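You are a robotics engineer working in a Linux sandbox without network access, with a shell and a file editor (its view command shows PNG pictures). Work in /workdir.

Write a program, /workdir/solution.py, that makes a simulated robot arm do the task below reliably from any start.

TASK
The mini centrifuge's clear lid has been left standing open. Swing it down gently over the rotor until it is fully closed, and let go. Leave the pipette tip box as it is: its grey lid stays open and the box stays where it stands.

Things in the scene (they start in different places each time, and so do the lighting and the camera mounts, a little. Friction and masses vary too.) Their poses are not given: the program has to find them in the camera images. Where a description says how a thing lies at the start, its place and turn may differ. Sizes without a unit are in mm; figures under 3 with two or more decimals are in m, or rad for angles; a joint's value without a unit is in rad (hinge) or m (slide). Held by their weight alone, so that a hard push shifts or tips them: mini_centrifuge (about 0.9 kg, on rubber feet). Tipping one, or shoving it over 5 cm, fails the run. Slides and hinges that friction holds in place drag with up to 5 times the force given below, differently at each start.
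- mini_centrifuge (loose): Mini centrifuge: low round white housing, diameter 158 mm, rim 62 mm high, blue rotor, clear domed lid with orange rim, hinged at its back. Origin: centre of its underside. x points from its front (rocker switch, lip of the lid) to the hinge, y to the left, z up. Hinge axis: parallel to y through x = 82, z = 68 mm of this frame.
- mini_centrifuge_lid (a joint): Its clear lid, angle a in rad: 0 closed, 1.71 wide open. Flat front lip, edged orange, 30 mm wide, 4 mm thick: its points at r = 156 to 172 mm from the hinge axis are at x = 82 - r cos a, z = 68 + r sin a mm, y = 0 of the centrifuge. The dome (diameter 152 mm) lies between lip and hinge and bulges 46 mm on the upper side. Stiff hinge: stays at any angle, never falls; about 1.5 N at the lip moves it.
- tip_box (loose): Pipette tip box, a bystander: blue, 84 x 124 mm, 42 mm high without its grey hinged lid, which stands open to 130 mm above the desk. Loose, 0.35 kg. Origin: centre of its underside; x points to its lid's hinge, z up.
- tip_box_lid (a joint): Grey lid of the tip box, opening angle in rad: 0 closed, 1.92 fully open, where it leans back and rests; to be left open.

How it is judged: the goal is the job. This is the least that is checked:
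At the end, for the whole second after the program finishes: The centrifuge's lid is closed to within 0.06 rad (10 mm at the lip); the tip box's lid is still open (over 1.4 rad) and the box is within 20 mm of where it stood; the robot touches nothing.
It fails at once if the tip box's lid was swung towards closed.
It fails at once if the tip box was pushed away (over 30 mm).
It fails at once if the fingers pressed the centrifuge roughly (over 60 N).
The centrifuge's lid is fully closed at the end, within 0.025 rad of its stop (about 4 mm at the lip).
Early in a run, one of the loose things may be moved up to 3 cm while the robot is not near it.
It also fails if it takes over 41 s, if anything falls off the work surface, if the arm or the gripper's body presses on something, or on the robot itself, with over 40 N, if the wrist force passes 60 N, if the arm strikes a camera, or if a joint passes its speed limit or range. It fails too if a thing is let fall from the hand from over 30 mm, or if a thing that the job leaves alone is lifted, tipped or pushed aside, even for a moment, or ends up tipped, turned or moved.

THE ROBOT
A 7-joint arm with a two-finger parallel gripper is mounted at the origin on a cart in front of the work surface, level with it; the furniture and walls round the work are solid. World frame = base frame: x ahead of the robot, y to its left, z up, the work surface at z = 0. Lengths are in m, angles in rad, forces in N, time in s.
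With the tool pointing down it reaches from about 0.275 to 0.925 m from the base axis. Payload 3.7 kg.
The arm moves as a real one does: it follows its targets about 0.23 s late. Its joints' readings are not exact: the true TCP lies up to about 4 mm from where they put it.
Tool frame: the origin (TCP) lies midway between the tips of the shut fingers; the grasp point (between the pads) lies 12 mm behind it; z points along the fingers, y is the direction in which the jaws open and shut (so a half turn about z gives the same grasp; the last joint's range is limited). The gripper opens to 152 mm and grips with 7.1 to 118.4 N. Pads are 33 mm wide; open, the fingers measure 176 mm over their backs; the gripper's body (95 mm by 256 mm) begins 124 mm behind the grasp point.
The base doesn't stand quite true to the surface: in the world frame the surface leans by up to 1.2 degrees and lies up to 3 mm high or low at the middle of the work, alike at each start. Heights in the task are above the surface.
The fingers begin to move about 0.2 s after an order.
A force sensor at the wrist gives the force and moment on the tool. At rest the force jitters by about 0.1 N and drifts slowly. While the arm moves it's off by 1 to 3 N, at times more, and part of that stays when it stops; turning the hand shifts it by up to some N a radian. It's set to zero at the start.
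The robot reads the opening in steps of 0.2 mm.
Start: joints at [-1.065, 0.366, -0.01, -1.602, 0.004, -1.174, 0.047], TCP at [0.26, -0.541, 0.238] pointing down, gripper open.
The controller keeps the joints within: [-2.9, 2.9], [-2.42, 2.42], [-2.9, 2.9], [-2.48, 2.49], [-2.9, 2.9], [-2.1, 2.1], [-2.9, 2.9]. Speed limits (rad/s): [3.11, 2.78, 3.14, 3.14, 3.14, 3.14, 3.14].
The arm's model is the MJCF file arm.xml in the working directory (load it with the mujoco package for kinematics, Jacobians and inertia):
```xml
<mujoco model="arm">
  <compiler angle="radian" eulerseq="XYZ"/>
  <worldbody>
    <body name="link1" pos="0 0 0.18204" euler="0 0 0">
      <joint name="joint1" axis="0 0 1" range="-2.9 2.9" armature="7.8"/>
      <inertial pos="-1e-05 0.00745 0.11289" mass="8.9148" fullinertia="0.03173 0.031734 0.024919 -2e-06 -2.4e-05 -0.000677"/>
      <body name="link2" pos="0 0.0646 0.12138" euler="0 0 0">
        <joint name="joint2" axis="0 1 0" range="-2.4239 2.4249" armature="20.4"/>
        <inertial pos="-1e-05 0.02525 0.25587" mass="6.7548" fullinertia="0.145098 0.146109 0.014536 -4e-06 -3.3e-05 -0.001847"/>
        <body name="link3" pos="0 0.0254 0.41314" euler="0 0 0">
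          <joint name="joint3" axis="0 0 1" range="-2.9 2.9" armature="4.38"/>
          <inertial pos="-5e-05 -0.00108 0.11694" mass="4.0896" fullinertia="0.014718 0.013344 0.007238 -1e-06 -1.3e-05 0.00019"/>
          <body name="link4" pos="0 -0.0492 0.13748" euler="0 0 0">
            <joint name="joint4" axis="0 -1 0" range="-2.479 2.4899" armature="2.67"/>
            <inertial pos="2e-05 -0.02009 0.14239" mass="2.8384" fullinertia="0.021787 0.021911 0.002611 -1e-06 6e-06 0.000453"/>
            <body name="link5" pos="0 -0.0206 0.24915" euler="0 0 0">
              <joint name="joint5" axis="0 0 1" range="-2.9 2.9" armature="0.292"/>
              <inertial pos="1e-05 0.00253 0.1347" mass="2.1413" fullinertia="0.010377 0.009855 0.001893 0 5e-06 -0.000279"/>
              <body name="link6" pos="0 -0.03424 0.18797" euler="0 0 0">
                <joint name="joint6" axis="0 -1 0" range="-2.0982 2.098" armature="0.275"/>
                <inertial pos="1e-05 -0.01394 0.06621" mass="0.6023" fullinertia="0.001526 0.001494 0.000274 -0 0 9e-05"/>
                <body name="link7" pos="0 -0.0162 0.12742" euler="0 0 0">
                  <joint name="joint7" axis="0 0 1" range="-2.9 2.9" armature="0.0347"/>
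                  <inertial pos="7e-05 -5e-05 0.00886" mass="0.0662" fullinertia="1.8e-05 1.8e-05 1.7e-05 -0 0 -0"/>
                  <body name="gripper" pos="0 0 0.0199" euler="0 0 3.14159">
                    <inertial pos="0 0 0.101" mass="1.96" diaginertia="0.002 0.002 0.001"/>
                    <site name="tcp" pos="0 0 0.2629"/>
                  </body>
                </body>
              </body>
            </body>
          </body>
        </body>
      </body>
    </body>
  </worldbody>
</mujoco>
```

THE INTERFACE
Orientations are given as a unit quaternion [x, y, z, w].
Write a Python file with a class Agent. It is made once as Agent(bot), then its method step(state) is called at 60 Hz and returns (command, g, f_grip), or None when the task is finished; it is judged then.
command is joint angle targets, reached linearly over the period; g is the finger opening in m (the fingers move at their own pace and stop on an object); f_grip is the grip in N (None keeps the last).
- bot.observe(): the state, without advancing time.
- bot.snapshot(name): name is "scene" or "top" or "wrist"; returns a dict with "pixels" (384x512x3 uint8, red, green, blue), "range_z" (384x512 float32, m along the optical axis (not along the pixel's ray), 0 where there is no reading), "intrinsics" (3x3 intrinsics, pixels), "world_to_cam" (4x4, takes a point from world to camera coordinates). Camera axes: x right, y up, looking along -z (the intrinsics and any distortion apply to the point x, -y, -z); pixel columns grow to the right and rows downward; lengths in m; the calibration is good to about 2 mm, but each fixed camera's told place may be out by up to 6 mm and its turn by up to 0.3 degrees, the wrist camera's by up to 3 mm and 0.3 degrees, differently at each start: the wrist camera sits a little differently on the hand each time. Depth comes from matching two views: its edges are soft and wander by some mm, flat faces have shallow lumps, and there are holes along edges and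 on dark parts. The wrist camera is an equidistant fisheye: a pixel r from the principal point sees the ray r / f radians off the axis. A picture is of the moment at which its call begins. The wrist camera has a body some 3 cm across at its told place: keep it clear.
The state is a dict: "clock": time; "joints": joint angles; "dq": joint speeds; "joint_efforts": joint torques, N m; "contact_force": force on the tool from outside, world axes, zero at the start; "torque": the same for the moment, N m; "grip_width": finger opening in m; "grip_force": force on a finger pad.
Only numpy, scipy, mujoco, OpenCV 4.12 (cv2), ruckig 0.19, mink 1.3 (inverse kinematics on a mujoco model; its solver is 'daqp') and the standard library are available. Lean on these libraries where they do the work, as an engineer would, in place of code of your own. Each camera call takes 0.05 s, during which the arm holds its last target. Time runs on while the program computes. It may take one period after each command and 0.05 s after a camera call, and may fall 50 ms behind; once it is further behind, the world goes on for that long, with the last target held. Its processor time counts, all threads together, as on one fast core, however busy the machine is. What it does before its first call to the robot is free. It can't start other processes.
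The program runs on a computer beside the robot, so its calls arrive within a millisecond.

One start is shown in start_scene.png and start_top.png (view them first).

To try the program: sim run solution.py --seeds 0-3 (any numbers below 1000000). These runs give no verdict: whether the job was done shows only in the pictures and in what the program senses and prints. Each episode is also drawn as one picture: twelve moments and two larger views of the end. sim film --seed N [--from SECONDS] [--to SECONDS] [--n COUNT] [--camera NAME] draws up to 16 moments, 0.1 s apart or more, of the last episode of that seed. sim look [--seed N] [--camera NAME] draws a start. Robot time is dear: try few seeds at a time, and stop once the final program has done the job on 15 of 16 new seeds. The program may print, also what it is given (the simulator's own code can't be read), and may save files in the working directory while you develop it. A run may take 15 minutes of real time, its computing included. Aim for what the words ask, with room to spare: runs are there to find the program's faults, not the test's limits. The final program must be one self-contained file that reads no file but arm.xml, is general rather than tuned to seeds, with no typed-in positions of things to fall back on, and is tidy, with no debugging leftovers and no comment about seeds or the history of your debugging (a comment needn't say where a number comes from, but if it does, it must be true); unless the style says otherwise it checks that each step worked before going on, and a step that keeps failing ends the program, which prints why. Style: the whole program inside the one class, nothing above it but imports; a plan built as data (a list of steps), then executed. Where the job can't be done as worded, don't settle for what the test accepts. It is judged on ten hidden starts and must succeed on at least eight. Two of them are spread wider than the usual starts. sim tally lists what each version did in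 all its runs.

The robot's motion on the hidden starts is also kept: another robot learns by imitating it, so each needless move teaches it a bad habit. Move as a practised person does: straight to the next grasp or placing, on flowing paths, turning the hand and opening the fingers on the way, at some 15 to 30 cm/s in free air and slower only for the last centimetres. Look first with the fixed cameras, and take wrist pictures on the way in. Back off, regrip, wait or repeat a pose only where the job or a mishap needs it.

View /workdir/start_scene.png

View /workdir/start_top.png

```bash
cd /workdir; ls -la; cat arm.xml | head -5; sim --help; sim run --help; sim look --help; sim film --help; nproc
```

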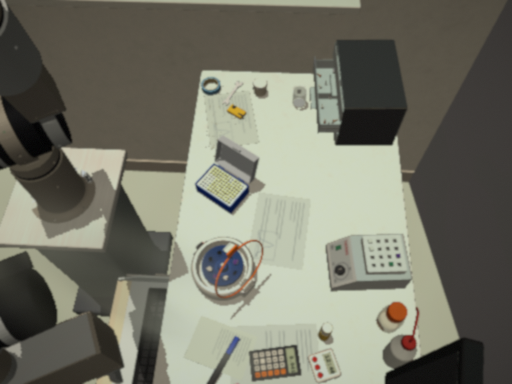

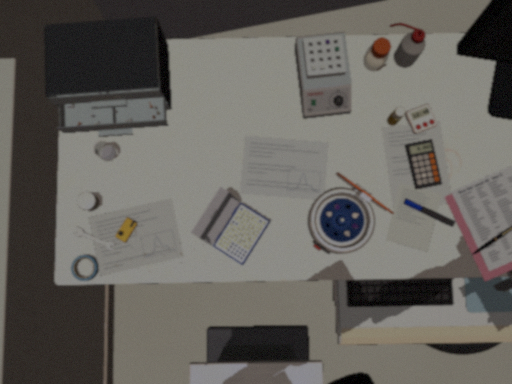

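```text
total 512
drwxr-xr-x  3 agent agent   4096 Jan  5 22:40 .
drwxr-xr-x 23 root  root    4096 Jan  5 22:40 ..
-rw-r--r--  1 agent agent   2421 Jan  1  1970 arm.xml
drwxr-xr-x  2 agent agent   4096 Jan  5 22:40 pics
-rw-r--r--  1 agent agent 212913 Jan  1  1970 start_scene.png
-rw-r--r--  1 agent agent 293536 Jan  1  1970 start_top.png
<mujoco model="arm">
  <compiler angle="radian" eulerseq="XYZ"/>
  <worldbody>
    <body name="link1" pos="0 0 0.18204" euler="0 0 0">
      <joint name="joint1" axis="0 0 1" range="-2.9 2.9" armature="7.8"/>
usage: sim [-h] {run,look,film,tally} ...

positional arguments:
  {run,look,film,tally}

options:
  -h, --help            show this help message and exit
usage: sim run [-h] [--seeds SEEDS] [--film] program

positional arguments:
  program

options:
  -h, --help     show this help message and exit
  --seeds SEEDS
  --film
usage: sim look [-h] [--seed SEED] [--camera CAMERA]

options:
  -h, --help       show this help message and exit
  --seed SEED
  --camera CAMERA
usage: sim film [-h] [--seed SEED] [--from START] [--to STOP] [--n N]
                [--camera CAMERA]

options:
  -h, --help       show this help message and exit
  --seed SEED
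  --from START
  --to STOP
  --n N
  --camera CAMERA
4
```

```bash
cd /workdir; mkdir -p data; cat > grab.py <<'E'
import numpy as np, pickle, os, time
class Agent:
    def __init__(s,bot): s.bot=bot
    def step(s,st):
        d={n:s.bot.snapshot(n) for n in ("top","scene","wrist")}
        d['top2']=s.bot.snapshot('top')
        d['state']=st
        import hashlib
        h=hashlib.md5(d['top']['pixels'].tobytes()).hexdigest()[:6]
        pickle.dump(d,open(f'data/s_{h}.pkl','wb'))
        print('ID',h)
        return None
E
time sim run grab.py --seeds 0-7; ls pics data
```

```text
seed 0: ran (1.5 s)
  peaks (forces smoothed over 0.04 s; joint_speed as a share of its limit): {'wrist_N': 0.04, 'joint_speed': 0.0}
  printed:
    ID 09513c
seed 1: ran (1.5 s)
  peaks (forces smoothed over 0.04 s; joint_speed as a share of its limit): {'wrist_N': 0.04, 'joint_speed': 0.0}
  printed:
    ID 0465f9
seed 2: ran (1.5 s)
  peaks (forces smoothed over 0.04 s; joint_speed as a share of its limit): {'wrist_N': 0.04, 'joint_speed': 0.0}
  printed:
    ID 4eabef
seed 3: ran (1.5 s)
  peaks (forces smoothed over 0.04 s; joint_speed as a share of its limit): {'wrist_N': 0.04, 'joint_speed': 0.0}
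  printed:
    ID 23f76e
seed 4: ran (1.5 s)
  peaks (forces smoothed over 0.04 s; joint_speed as a share of its limit): {'wrist_N': 0.04, 'joint_speed': 0.0}
  printed:
    ID 4a2a49
seed 5: ran (1.5 s)
  peaks (forces smoothed over 0.04 s; joint_speed as a share of its limit): {'wrist_N': 0.04, 'joint_speed': 0.0}
  printed:
    ID 6e5afe
seed 6: ran (1.5 s)
  peaks (forces smoothed over 0.04 s; joint_speed as a share of its limit): {'wrist_N': 0.04, 'joint_speed': 0.0}
  printed:
    ID 9d68cb
seed 7: ran (1.5 s)
  peaks (forces smoothed over 0.04 s; joint_speed as a share of its limit): {'wrist_N': 0.04, 'joint_speed': 0.0}
  printed:
    ID a999c5
8 run
data:
s_0465f9.pkl
s_09513c.pkl
s_23f76e.pkl
s_4a2a49.pkl
s_4eabef.pkl
s_6e5afe.pkl
s_9d68cb.pkl
s_a999c5.pkl

pics:

real	0m12.871s
user	0m0.017s
sys	0m0.008s
```

```bash
cd /workdir; i=0; for h in 09513c 0465f9 4eabef 23f76e 4a2a49 6e5afe 9d68cb a999c5; do mv data/s_$h.pkl data/s$i.pkl; i=$((i+1)); done
cat > v.py <<'E'
import pickle,cv2,numpy as np
np.set_printoptions(precision=3,suppress=True)
D=[pickle.load(open(f'data/s{i}.pkl','rb')) for i in range(8)]
for n in ('top','scene','wrist'):
    ims=[d[n]['pixels'][...,::-1] for d in D]+[np.zeros((384,512,3),np.uint8)]
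    cv2.imwrite(f'pics/all_{n}.png',np.vstack([np.hstack(ims[i:i+3]) for i in (0,3,6)]))
    for d in D[:3]:
        print(n,d[n]['intrinsics'].ravel(),'\n',np.linalg.inv(d[n]['world_to_cam']), d[n].keys())
print(D[0]['state'])
E
python v.py
```

View /workdir/pics/all_top.png

View /workdir/pics/all_scene.png

View /workdir/pics/all_wrist.png

```text
top [567.261   0.    253.024   0.    567.261 188.618   0.      0.      1.   ] 
 [[ 0.003  0.987 -0.16   0.368]
 [-1.     0.001 -0.007 -0.012]
 [-0.007  0.16   0.987  1.369]
 [ 0.     0.     0.     1.   ]] dict_keys(['pixels', 'range_z', 'intrinsics', 'world_to_cam'])
top [567.261   0.    253.024   0.    567.261 188.618   0.      0.      1.   ] 
 [[-0.019  0.991 -0.135  0.368]
 [-1.    -0.02  -0.003 -0.022]
 [-0.005  0.135  0.991  1.364]
 [ 0.     0.     0.     1.   ]] dict_keys(['pixels', 'range_z', 'intrinsics', 'world_to_cam'])
top [567.261   0.    253.024   0.    567.261 188.618   0.      0.      1.   ] 
 [[-0.029  0.987 -0.156  0.354]
 [-0.999 -0.031 -0.012 -0.03 ]
 [-0.017  0.155  0.988  1.393]
 [ 0.     0.     0.     1.   ]] dict_keys(['pixels', 'range_z', 'intrinsics', 'world_to_cam'])
scene [458.54    0.    257.991   0.    458.54  194.198   0.      0.      1.   ] 
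 [[ 0.997 -0.069  0.042  0.6  ]
 [ 0.081  0.86  -0.504 -0.641]
 [-0.002  0.505  0.863  1.121]
 [ 0.     0.     0.     1.   ]] dict_keys(['pixels', 'range_z', 'intrinsics', 'world_to_cam'])
scene [458.54    0.    257.991   0.    458.54  194.198   0.      0.      1.   ] 
 [[ 0.998 -0.065  0.02   0.616]
 [ 0.066  0.861 -0.504 -0.623]
 [ 0.015  0.504  0.863  1.124]
 [ 0.     0.     0.     1.   ]] dict_keys(['pixels', 'range_z', 'intrinsics', 'world_to_cam'])
scene [458.54    0.    257.991   0.    458.54  194.198   0.      0.      1.   ] 
 [[ 0.996 -0.089  0.029  0.595]
 [ 0.092  0.862 -0.498 -0.641]
 [ 0.02   0.498  0.867  1.129]
 [ 0.     0.     0.     1.   ]] dict_keys(['pixels', 'range_z', 'intrinsics', 'world_to_cam'])
wrist [297.319   0.    256.023   0.    297.319 188.541   0.      0.      1.   ] 
 [[-0.902  0.423  0.089  0.275]
 [-0.432 -0.882 -0.186 -0.616]
 [ 0.001 -0.206  0.979  0.48 ]
 [ 0.     0.     0.     1.   ]] dict_keys(['pixels', 'range_z', 'intrinsics', 'world_to_cam'])
wrist [297.319   0.    256.023   0.    297.319 188.541   0.      0.      1.   ] 
 [[-0.902  0.423  0.089  0.275]
 [-0.432 -0.882 -0.186 -0.616]
 [ 0.001 -0.206  0.979  0.48 ]
 [ 0.     0.     0.     1.   ]] dict_keys(['pixels', 'range_z', 'intrinsics', 'world_to_cam'])
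wrist [297.319   0.    256.023   0.    297.319 188.541   0.      0.      1.   ] 
 [[-0.902  0.423  0.089  0.275]
 [-0.432 -0.882 -0.186 -0.616]
 [ 0.001 -0.206  0.979  0.48 ]
 [ 0.     0.     0.     1.   ]] dict_keys(['pixels', 'range_z', 'intrinsics', 'world_to_cam'])
{'clock': 0.0, 'joints': array([-1.065,  0.367, -0.01 , -1.603,  0.004, -1.174,  0.047]), 'dq': array([-0.002, -0.001, -0.002, -0.   ,  0.001,  0.003,  0.   ]), 'joint_efforts': array([ -1.179, -66.301,  -2.781,  21.265,  -1.218,  -0.02 ,   0.02 ]), 'contact_force': array([0., 0., 0.]), 'torque': array([-0.004, -0.003, -0.007]), 'grip_force': 0.0, 'grip_width': 0.15248099999999998}
```

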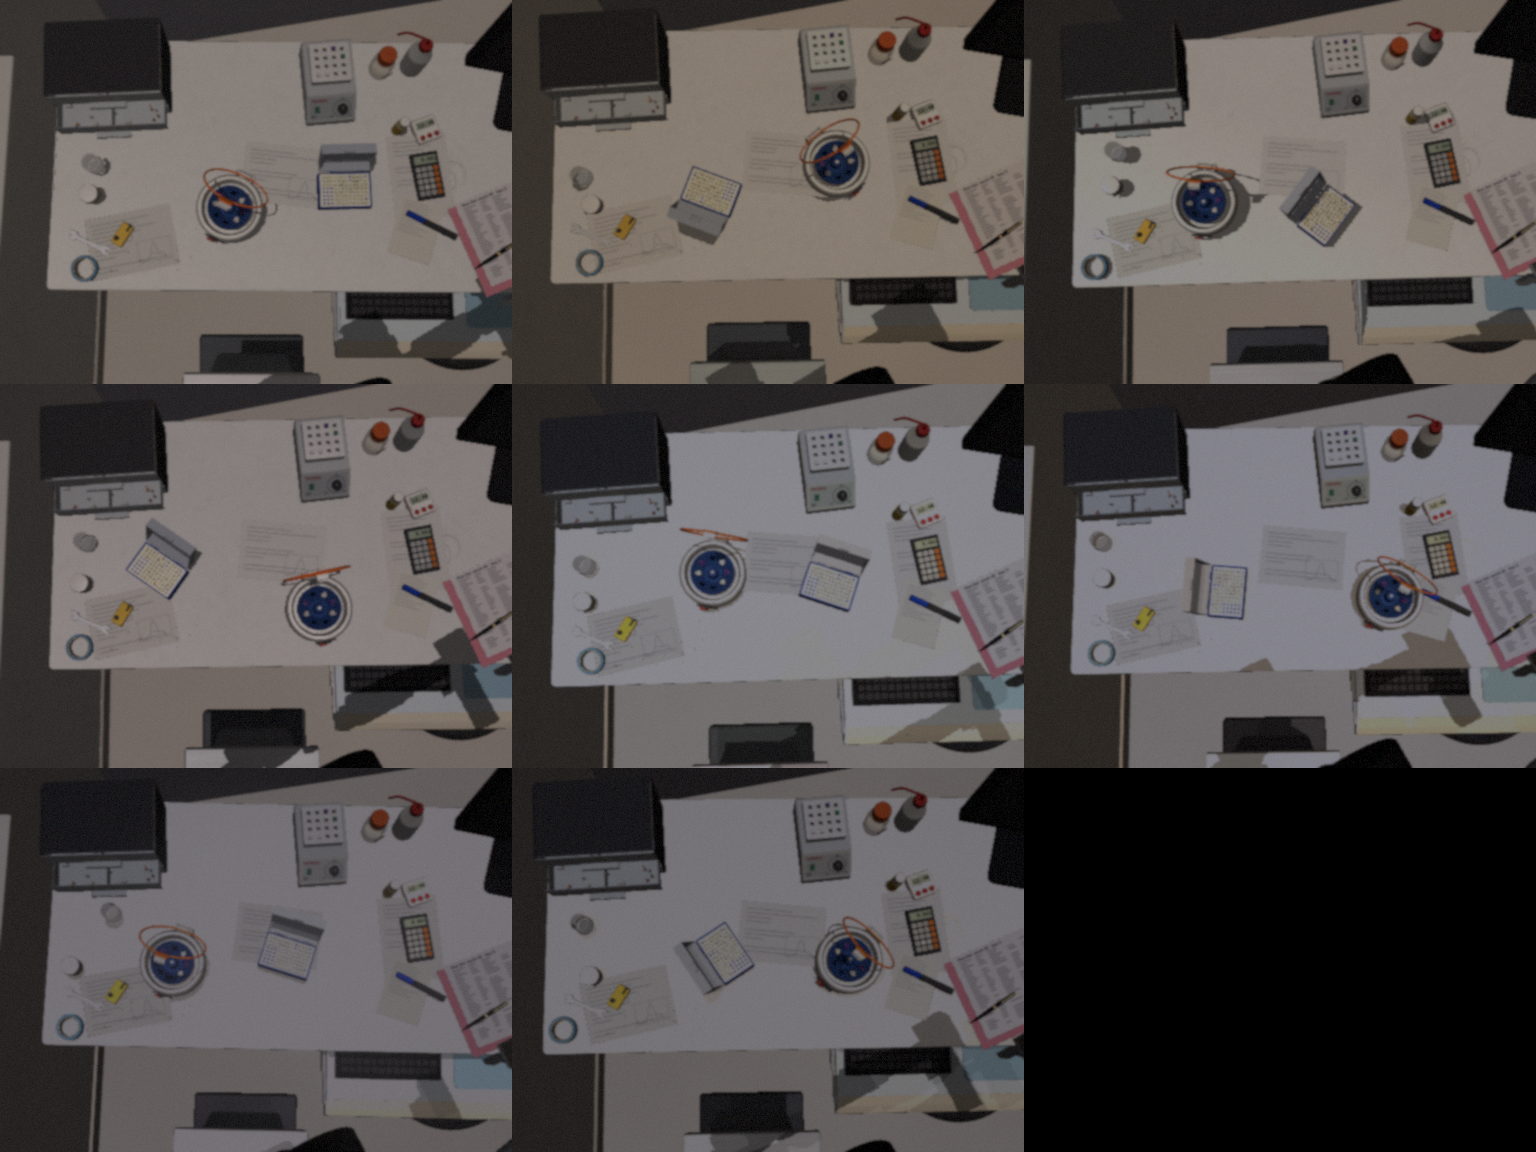

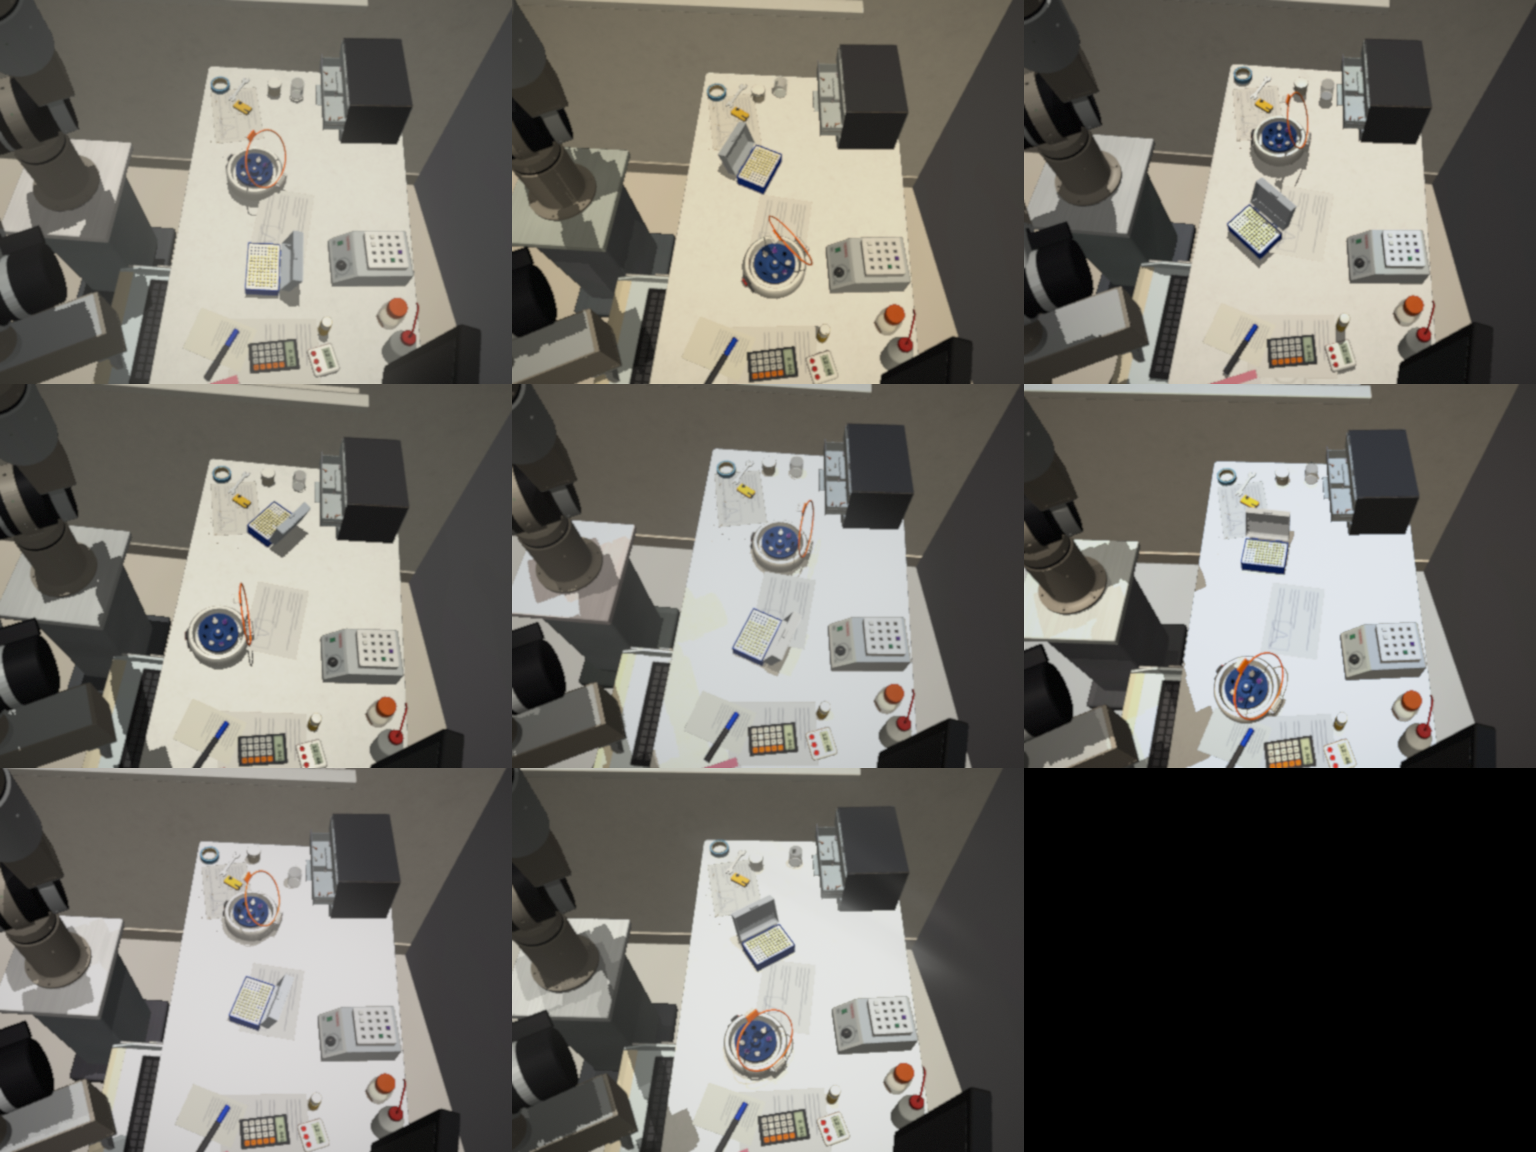

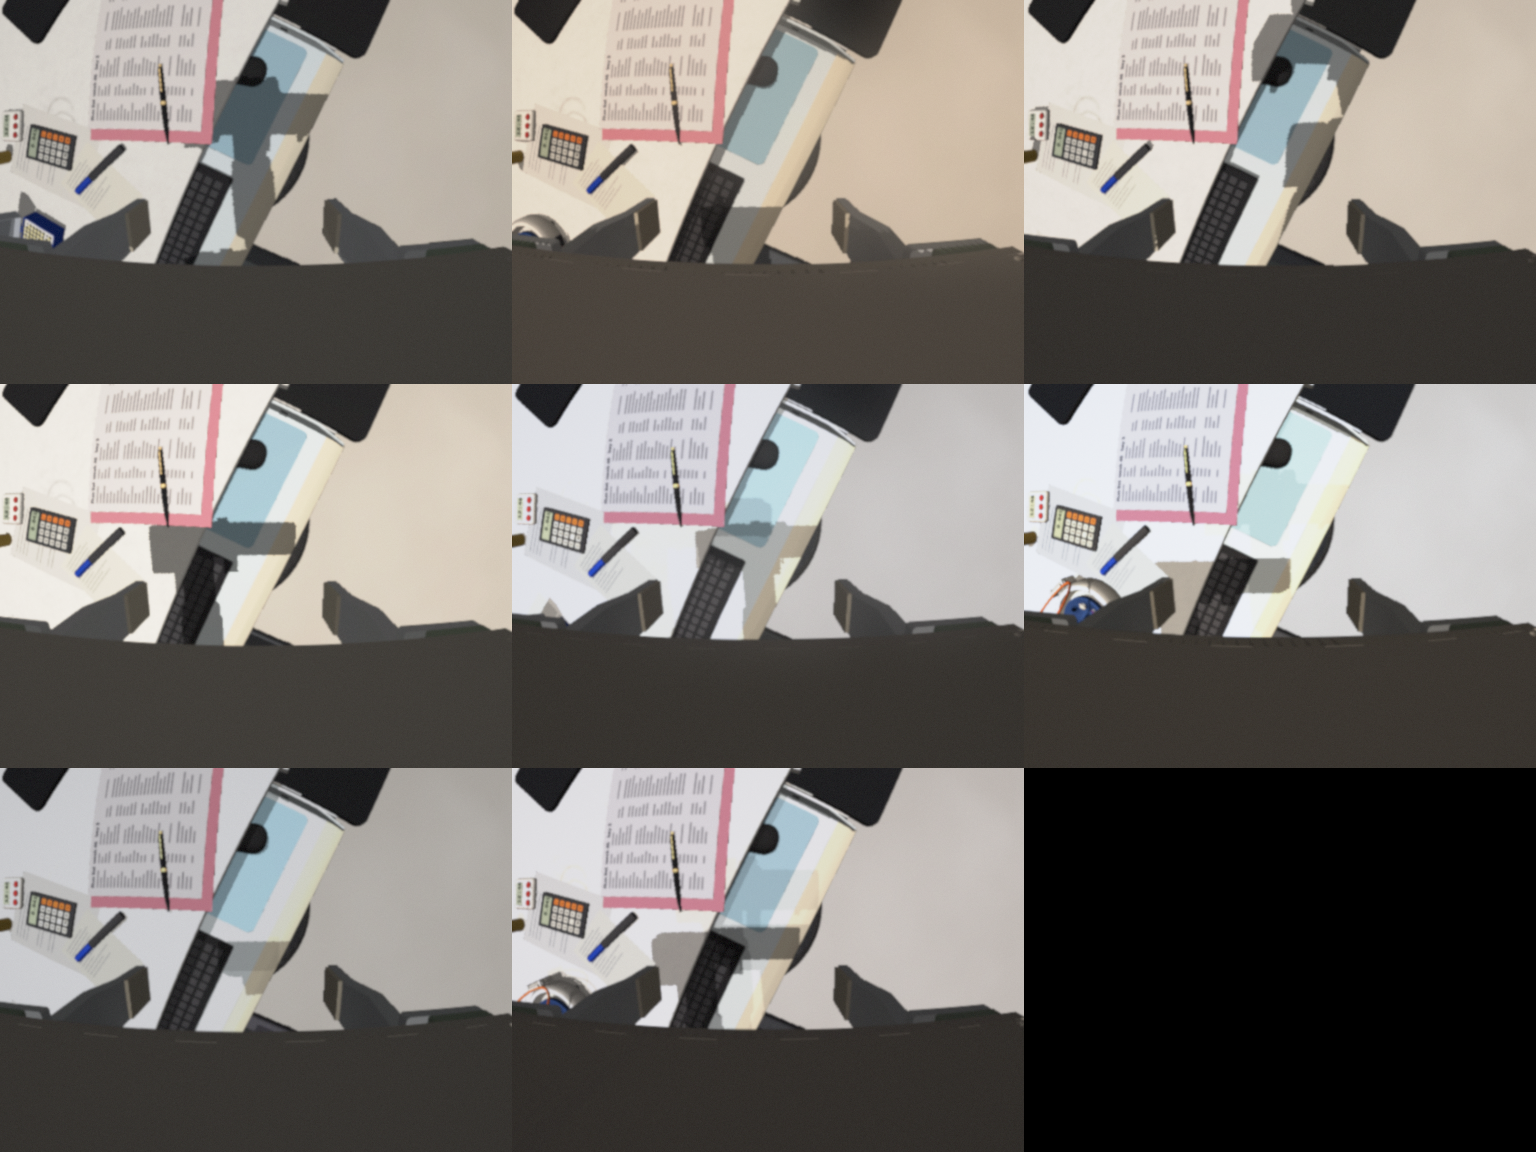

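```bash
cd /workdir; cat > v2.py <<'E'
import pickle,cv2,numpy as np
np.set_printoptions(precision=3,suppress=True)
D=[pickle.load(open(f'data/s{i}.pkl','rb')) for i in range(8)]
def cloud(s):
    K=s['intrinsics'];z=s['range_z'];v,u=np.mgrid[:384,:512]
    P=np.stack([(u-K[0,2])/K[0,0]*z,-(v-K[1,2])/K[1,1]*z,-z],-1)
    T=np.linalg.inv(s['world_to_cam']);return P@T[:3,:3].T+T[:3,3]
C={'top':[(230,200),(323,160),(180,195),(320,220)],'scene':[(257,165),(262,255),(255,130),(220,240)]}
rows=[]
for n in C:
    a=[];b=[]
    for i,(u,v) in enumerate(C[n]):
        s=D[i][n];sl=np.s_[v-55:v+55,u-55:u+55]
        a.append(cv2.resize(s['pixels'][sl][...,::-1],None,fx=3.5,fy=3.5,interpolation=cv2.INTER_CUBIC))
        h=cv2.applyColorMap(np.clip((cloud(s)[...,2]+.01)/.25*255,0,255).astype(np.uint8),cv2.COLORMAP_TURBO);h[s['range_z']==0]=255
        b.append(cv2.resize(h[sl],None,fx=3.5,fy=3.5,interpolation=cv2.INTER_NEAREST))
    rows+=[np.hstack(a),np.hstack(b)]
cv2.imwrite('pics/z.png',np.vstack(rows))
s=D[0]['top'];h=cv2.applyColorMap(np.clip((cloud(s)[...,2]+.01)/.4*255,0,255).astype(np.uint8),cv2.COLORMAP_TURBO);h[s['range_z']==0]=255
s=D[0]['scene'];h2=cv2.applyColorMap(np.clip((cloud(s)[...,2]+.01)/.4*255,0,255).astype(np.uint8),cv2.COLORMAP_TURBO);h2[s['range_z']==0]=255
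cv2.imwrite('pics/h.png',np.hstack([h,h2]))
P=cloud(D[0]['top'])
for p in [(100,60),(110,110),(328,60),(420,48),(490,50),(230,100),(230,270),(60,250),(400,270)]: print(p,P[p[1],p[0]])
E
python v2.py; sim look --seed 0; ls pics
```

View /workdir/pics/z.png

View /workdir/pics/h.png

```text
(100, 60) [0.848 0.336 0.18 ]
(110, 110) [0.761 0.334 0.088]
(328, 60) [ 0.878 -0.177  0.104]
(420, 48) [ 0.899 -0.387  0.124]
(490, 50) [ 0.832 -0.485  0.27 ]
(230, 100) [ 0.815  0.057 -0.   ]
(230, 270) [ 0.392  0.053 -0.007]
(60, 250) [ 0.439  0.466 -0.008]
(400, 270) [ 0.394 -0.355 -0.01 ]
picture: /workdir/pics/look_1.png
all_scene.png
all_top.png
all_wrist.png
h.png
look_1.png
z.png
```

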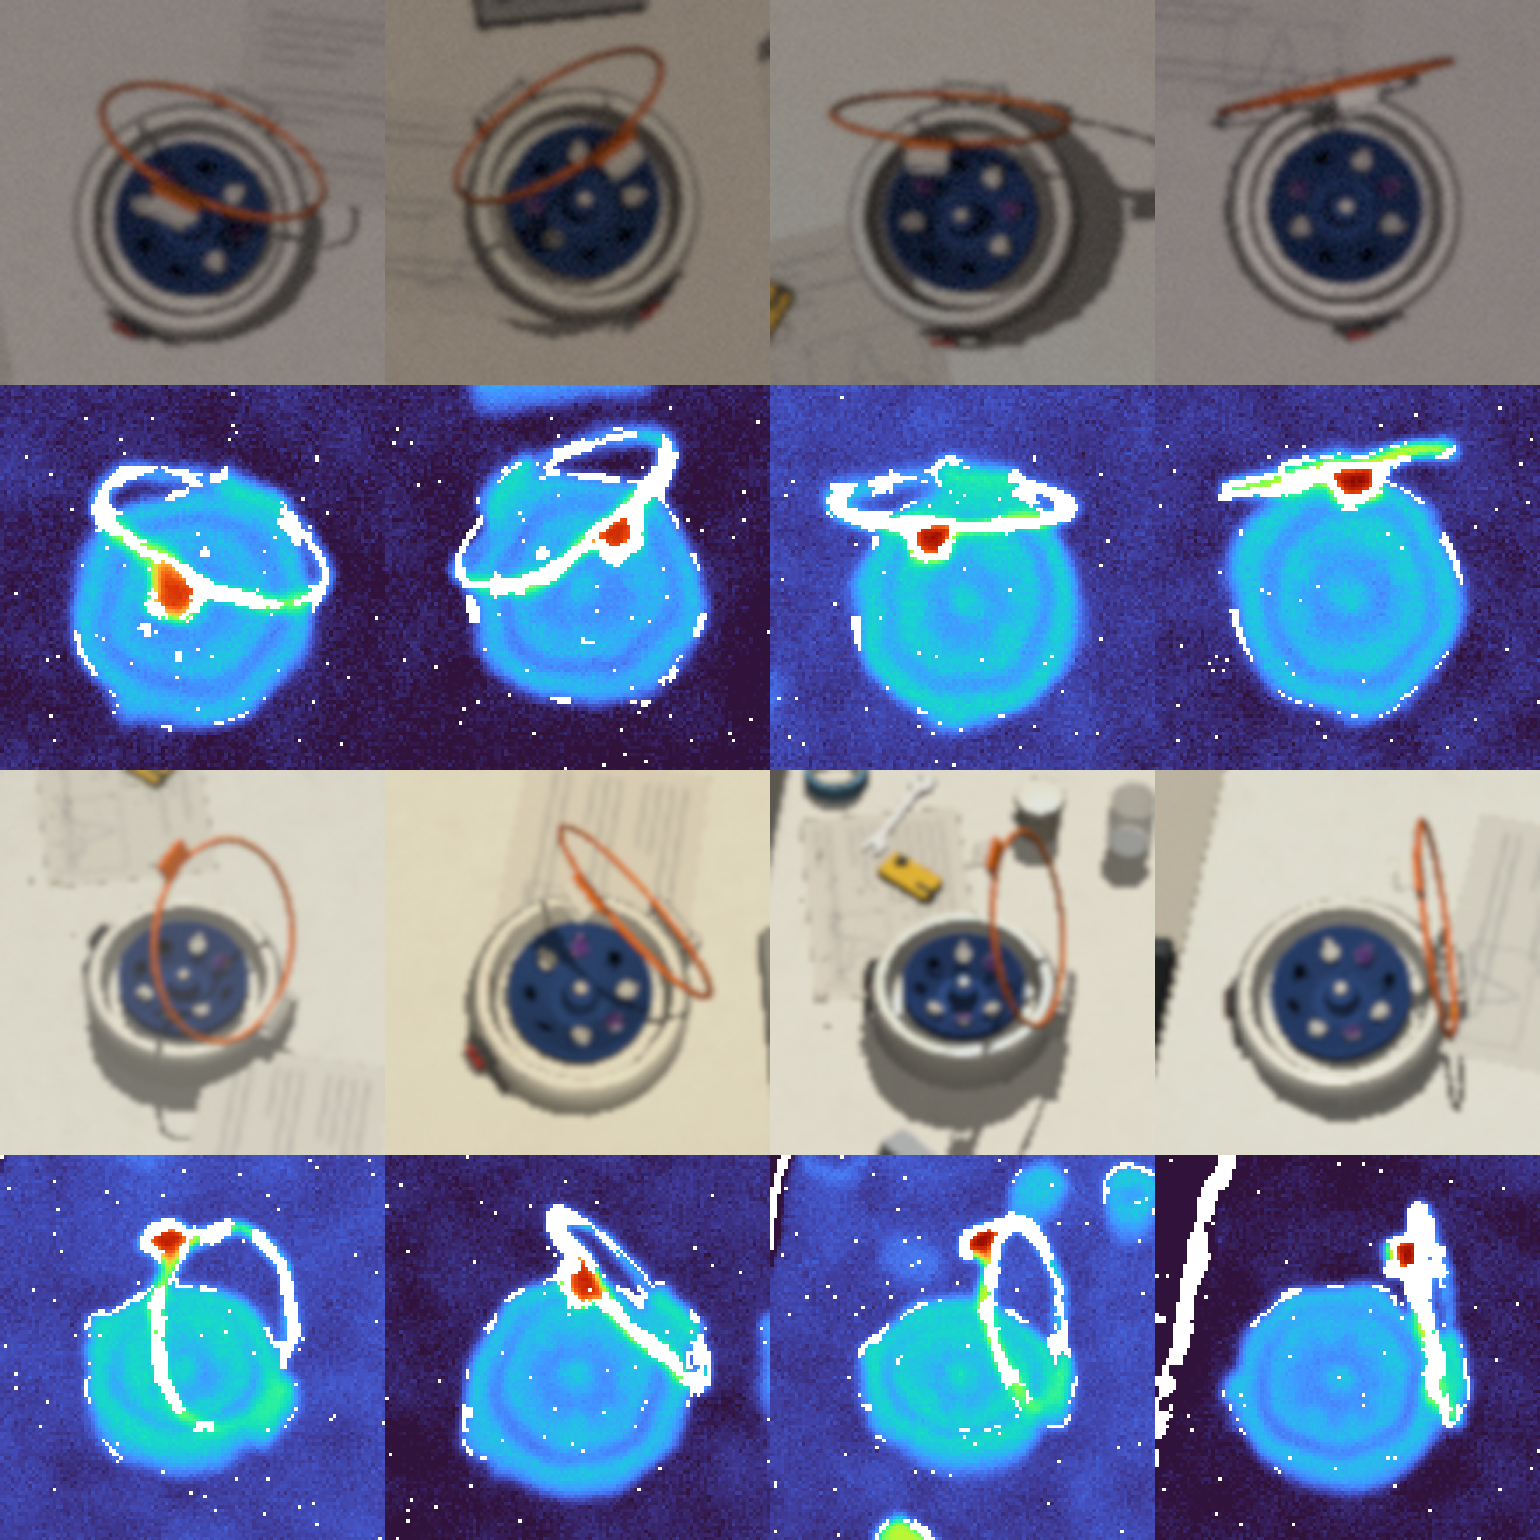

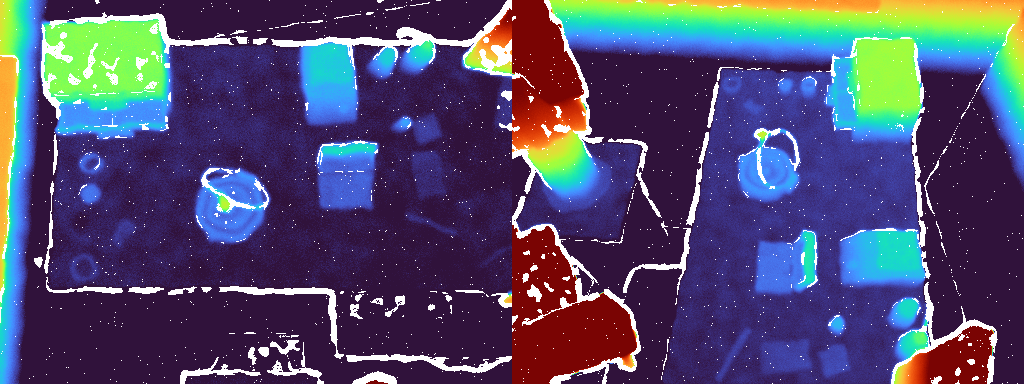

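View /workdir/pics/look_1.png

```bash
cd /workdir; sim look --seed 0 --camera foo; cat > k.py <<'E'
import mujoco,pickle,numpy as np
np.set_printoptions(precision=4,suppress=True)
m=mujoco.MjModel.from_xml_path('arm.xml');d=mujoco.MjData(m)
D=pickle.load(open('data/s0.pkl','rb'))
d.qpos[:]=D['state']['joints'];mujoco.mj_forward(m,d)
T=np.eye(4);T[:3,:3]=d.site_xmat[0].reshape(3,3);T[:3,3]=d.site_xpos[0];print(T);print(d.xpos)
s=D['wrist'];C=np.linalg.inv(T)@np.linalg.inv(s['world_to_cam']);print(C)
K=s['intrinsics'];z=s['range_z'];v,u=np.mgrid[:384,:512]
x=(u-K[0,2])/K[0,0];y=(v-K[1,2])/K[1,1];r=np.hypot(x,y);k=np.tan(r)/r
P=np.stack([x*k*z,-y*k*z,-z],-1)@C[:3,:3].T+C[:3,3]
P=P[(z>0)&(P[...,2]<0.02)]
for z0 in np.arange(0.005,-.15,-.01):
    Q=P[(abs(P[:,2]-z0)<.005)&(P[:,1]>0)]
    if len(Q):print(round(z0,3),len(Q),Q.min(0),Q.max(0))
E
python k.py
```

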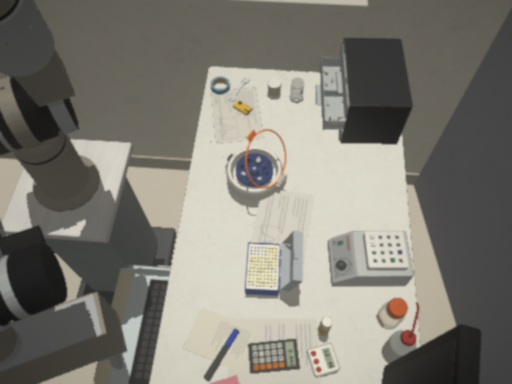

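```text
[[ 0.4331 -0.9013 -0.0006  0.2597]
 [-0.9013 -0.4331  0.0014 -0.5403]
 [-0.0015 -0.0001 -1.      0.2378]
 [ 0.      0.      0.      1.    ]]
[[ 0.      0.      0.    ]
 [ 0.      0.      0.182 ]
 [ 0.0565  0.0313  0.3034]
 [ 0.1505 -0.0861  0.6891]
 [ 0.1311 -0.1526  0.8176]
 [ 0.2221 -0.3645  0.7209]
 [ 0.2742 -0.5332  0.648 ]
 [ 0.2598 -0.5407  0.5206]
 [ 0.2598 -0.5407  0.5007]]
[[-0.0009  0.9789  0.2045  0.0743]
 [ 1.      0.001  -0.0004  0.0185]
 [-0.0006  0.2045 -0.9789 -0.2423]
 [ 0.      0.      0.      1.    ]]
0.005 33 [-0.0508  0.0771  0.0001] [0.0136 0.3305 0.0093]
-0.005 43 [-0.0441  0.0052 -0.0099] [ 0.0152  0.0906 -0.0006]
-0.015 134 [-0.0353  0.0753 -0.02  ] [ 0.0163  0.2313 -0.0101]
-0.025 155 [-0.0326  0.0748 -0.03  ] [ 0.0165  0.1146 -0.0201]
-0.035 186 [-0.0277  0.0748 -0.04  ] [ 0.0168  0.2141 -0.03  ]
-0.045 367 [-0.0239  0.0748 -0.0499] [ 0.0166  0.2123 -0.04  ]
-0.055 256 [-0.0167  0.0777 -0.06  ] [ 0.0169  0.179  -0.0501]
-0.065 396 [-0.0133  0.0781 -0.07  ] [ 0.0167  0.1895 -0.06  ]
-0.075 404 [-0.0117  0.0753 -0.08  ] [ 0.0165  0.2322 -0.07  ]
-0.085 246 [-0.0047  0.0781 -0.09  ] [ 0.0171  0.1661 -0.0801]
-0.095 232 [-0.0007  0.0169 -0.1   ] [ 0.0173  0.1681 -0.09  ]
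-0.105 217 [ 0.0029  0.0065 -0.11  ] [ 0.0166  0.1662 -0.1   ]
-0.115 214 [ 0.0089  0.0117 -0.12  ] [ 0.0207  0.1622 -0.1101]
-0.125 123 [ 0.0139  0.0063 -0.13  ] [ 0.0254  0.1436 -0.1201]
-0.135 404 [ 0.0174  0.0023 -0.14  ] [ 0.0282  0.1339 -0.1301]
-0.145 718 [ 0.0227  0.0016 -0.15  ] [ 0.0287  0.1454 -0.14  ]
refused: cameras: scene, top, wrist
```

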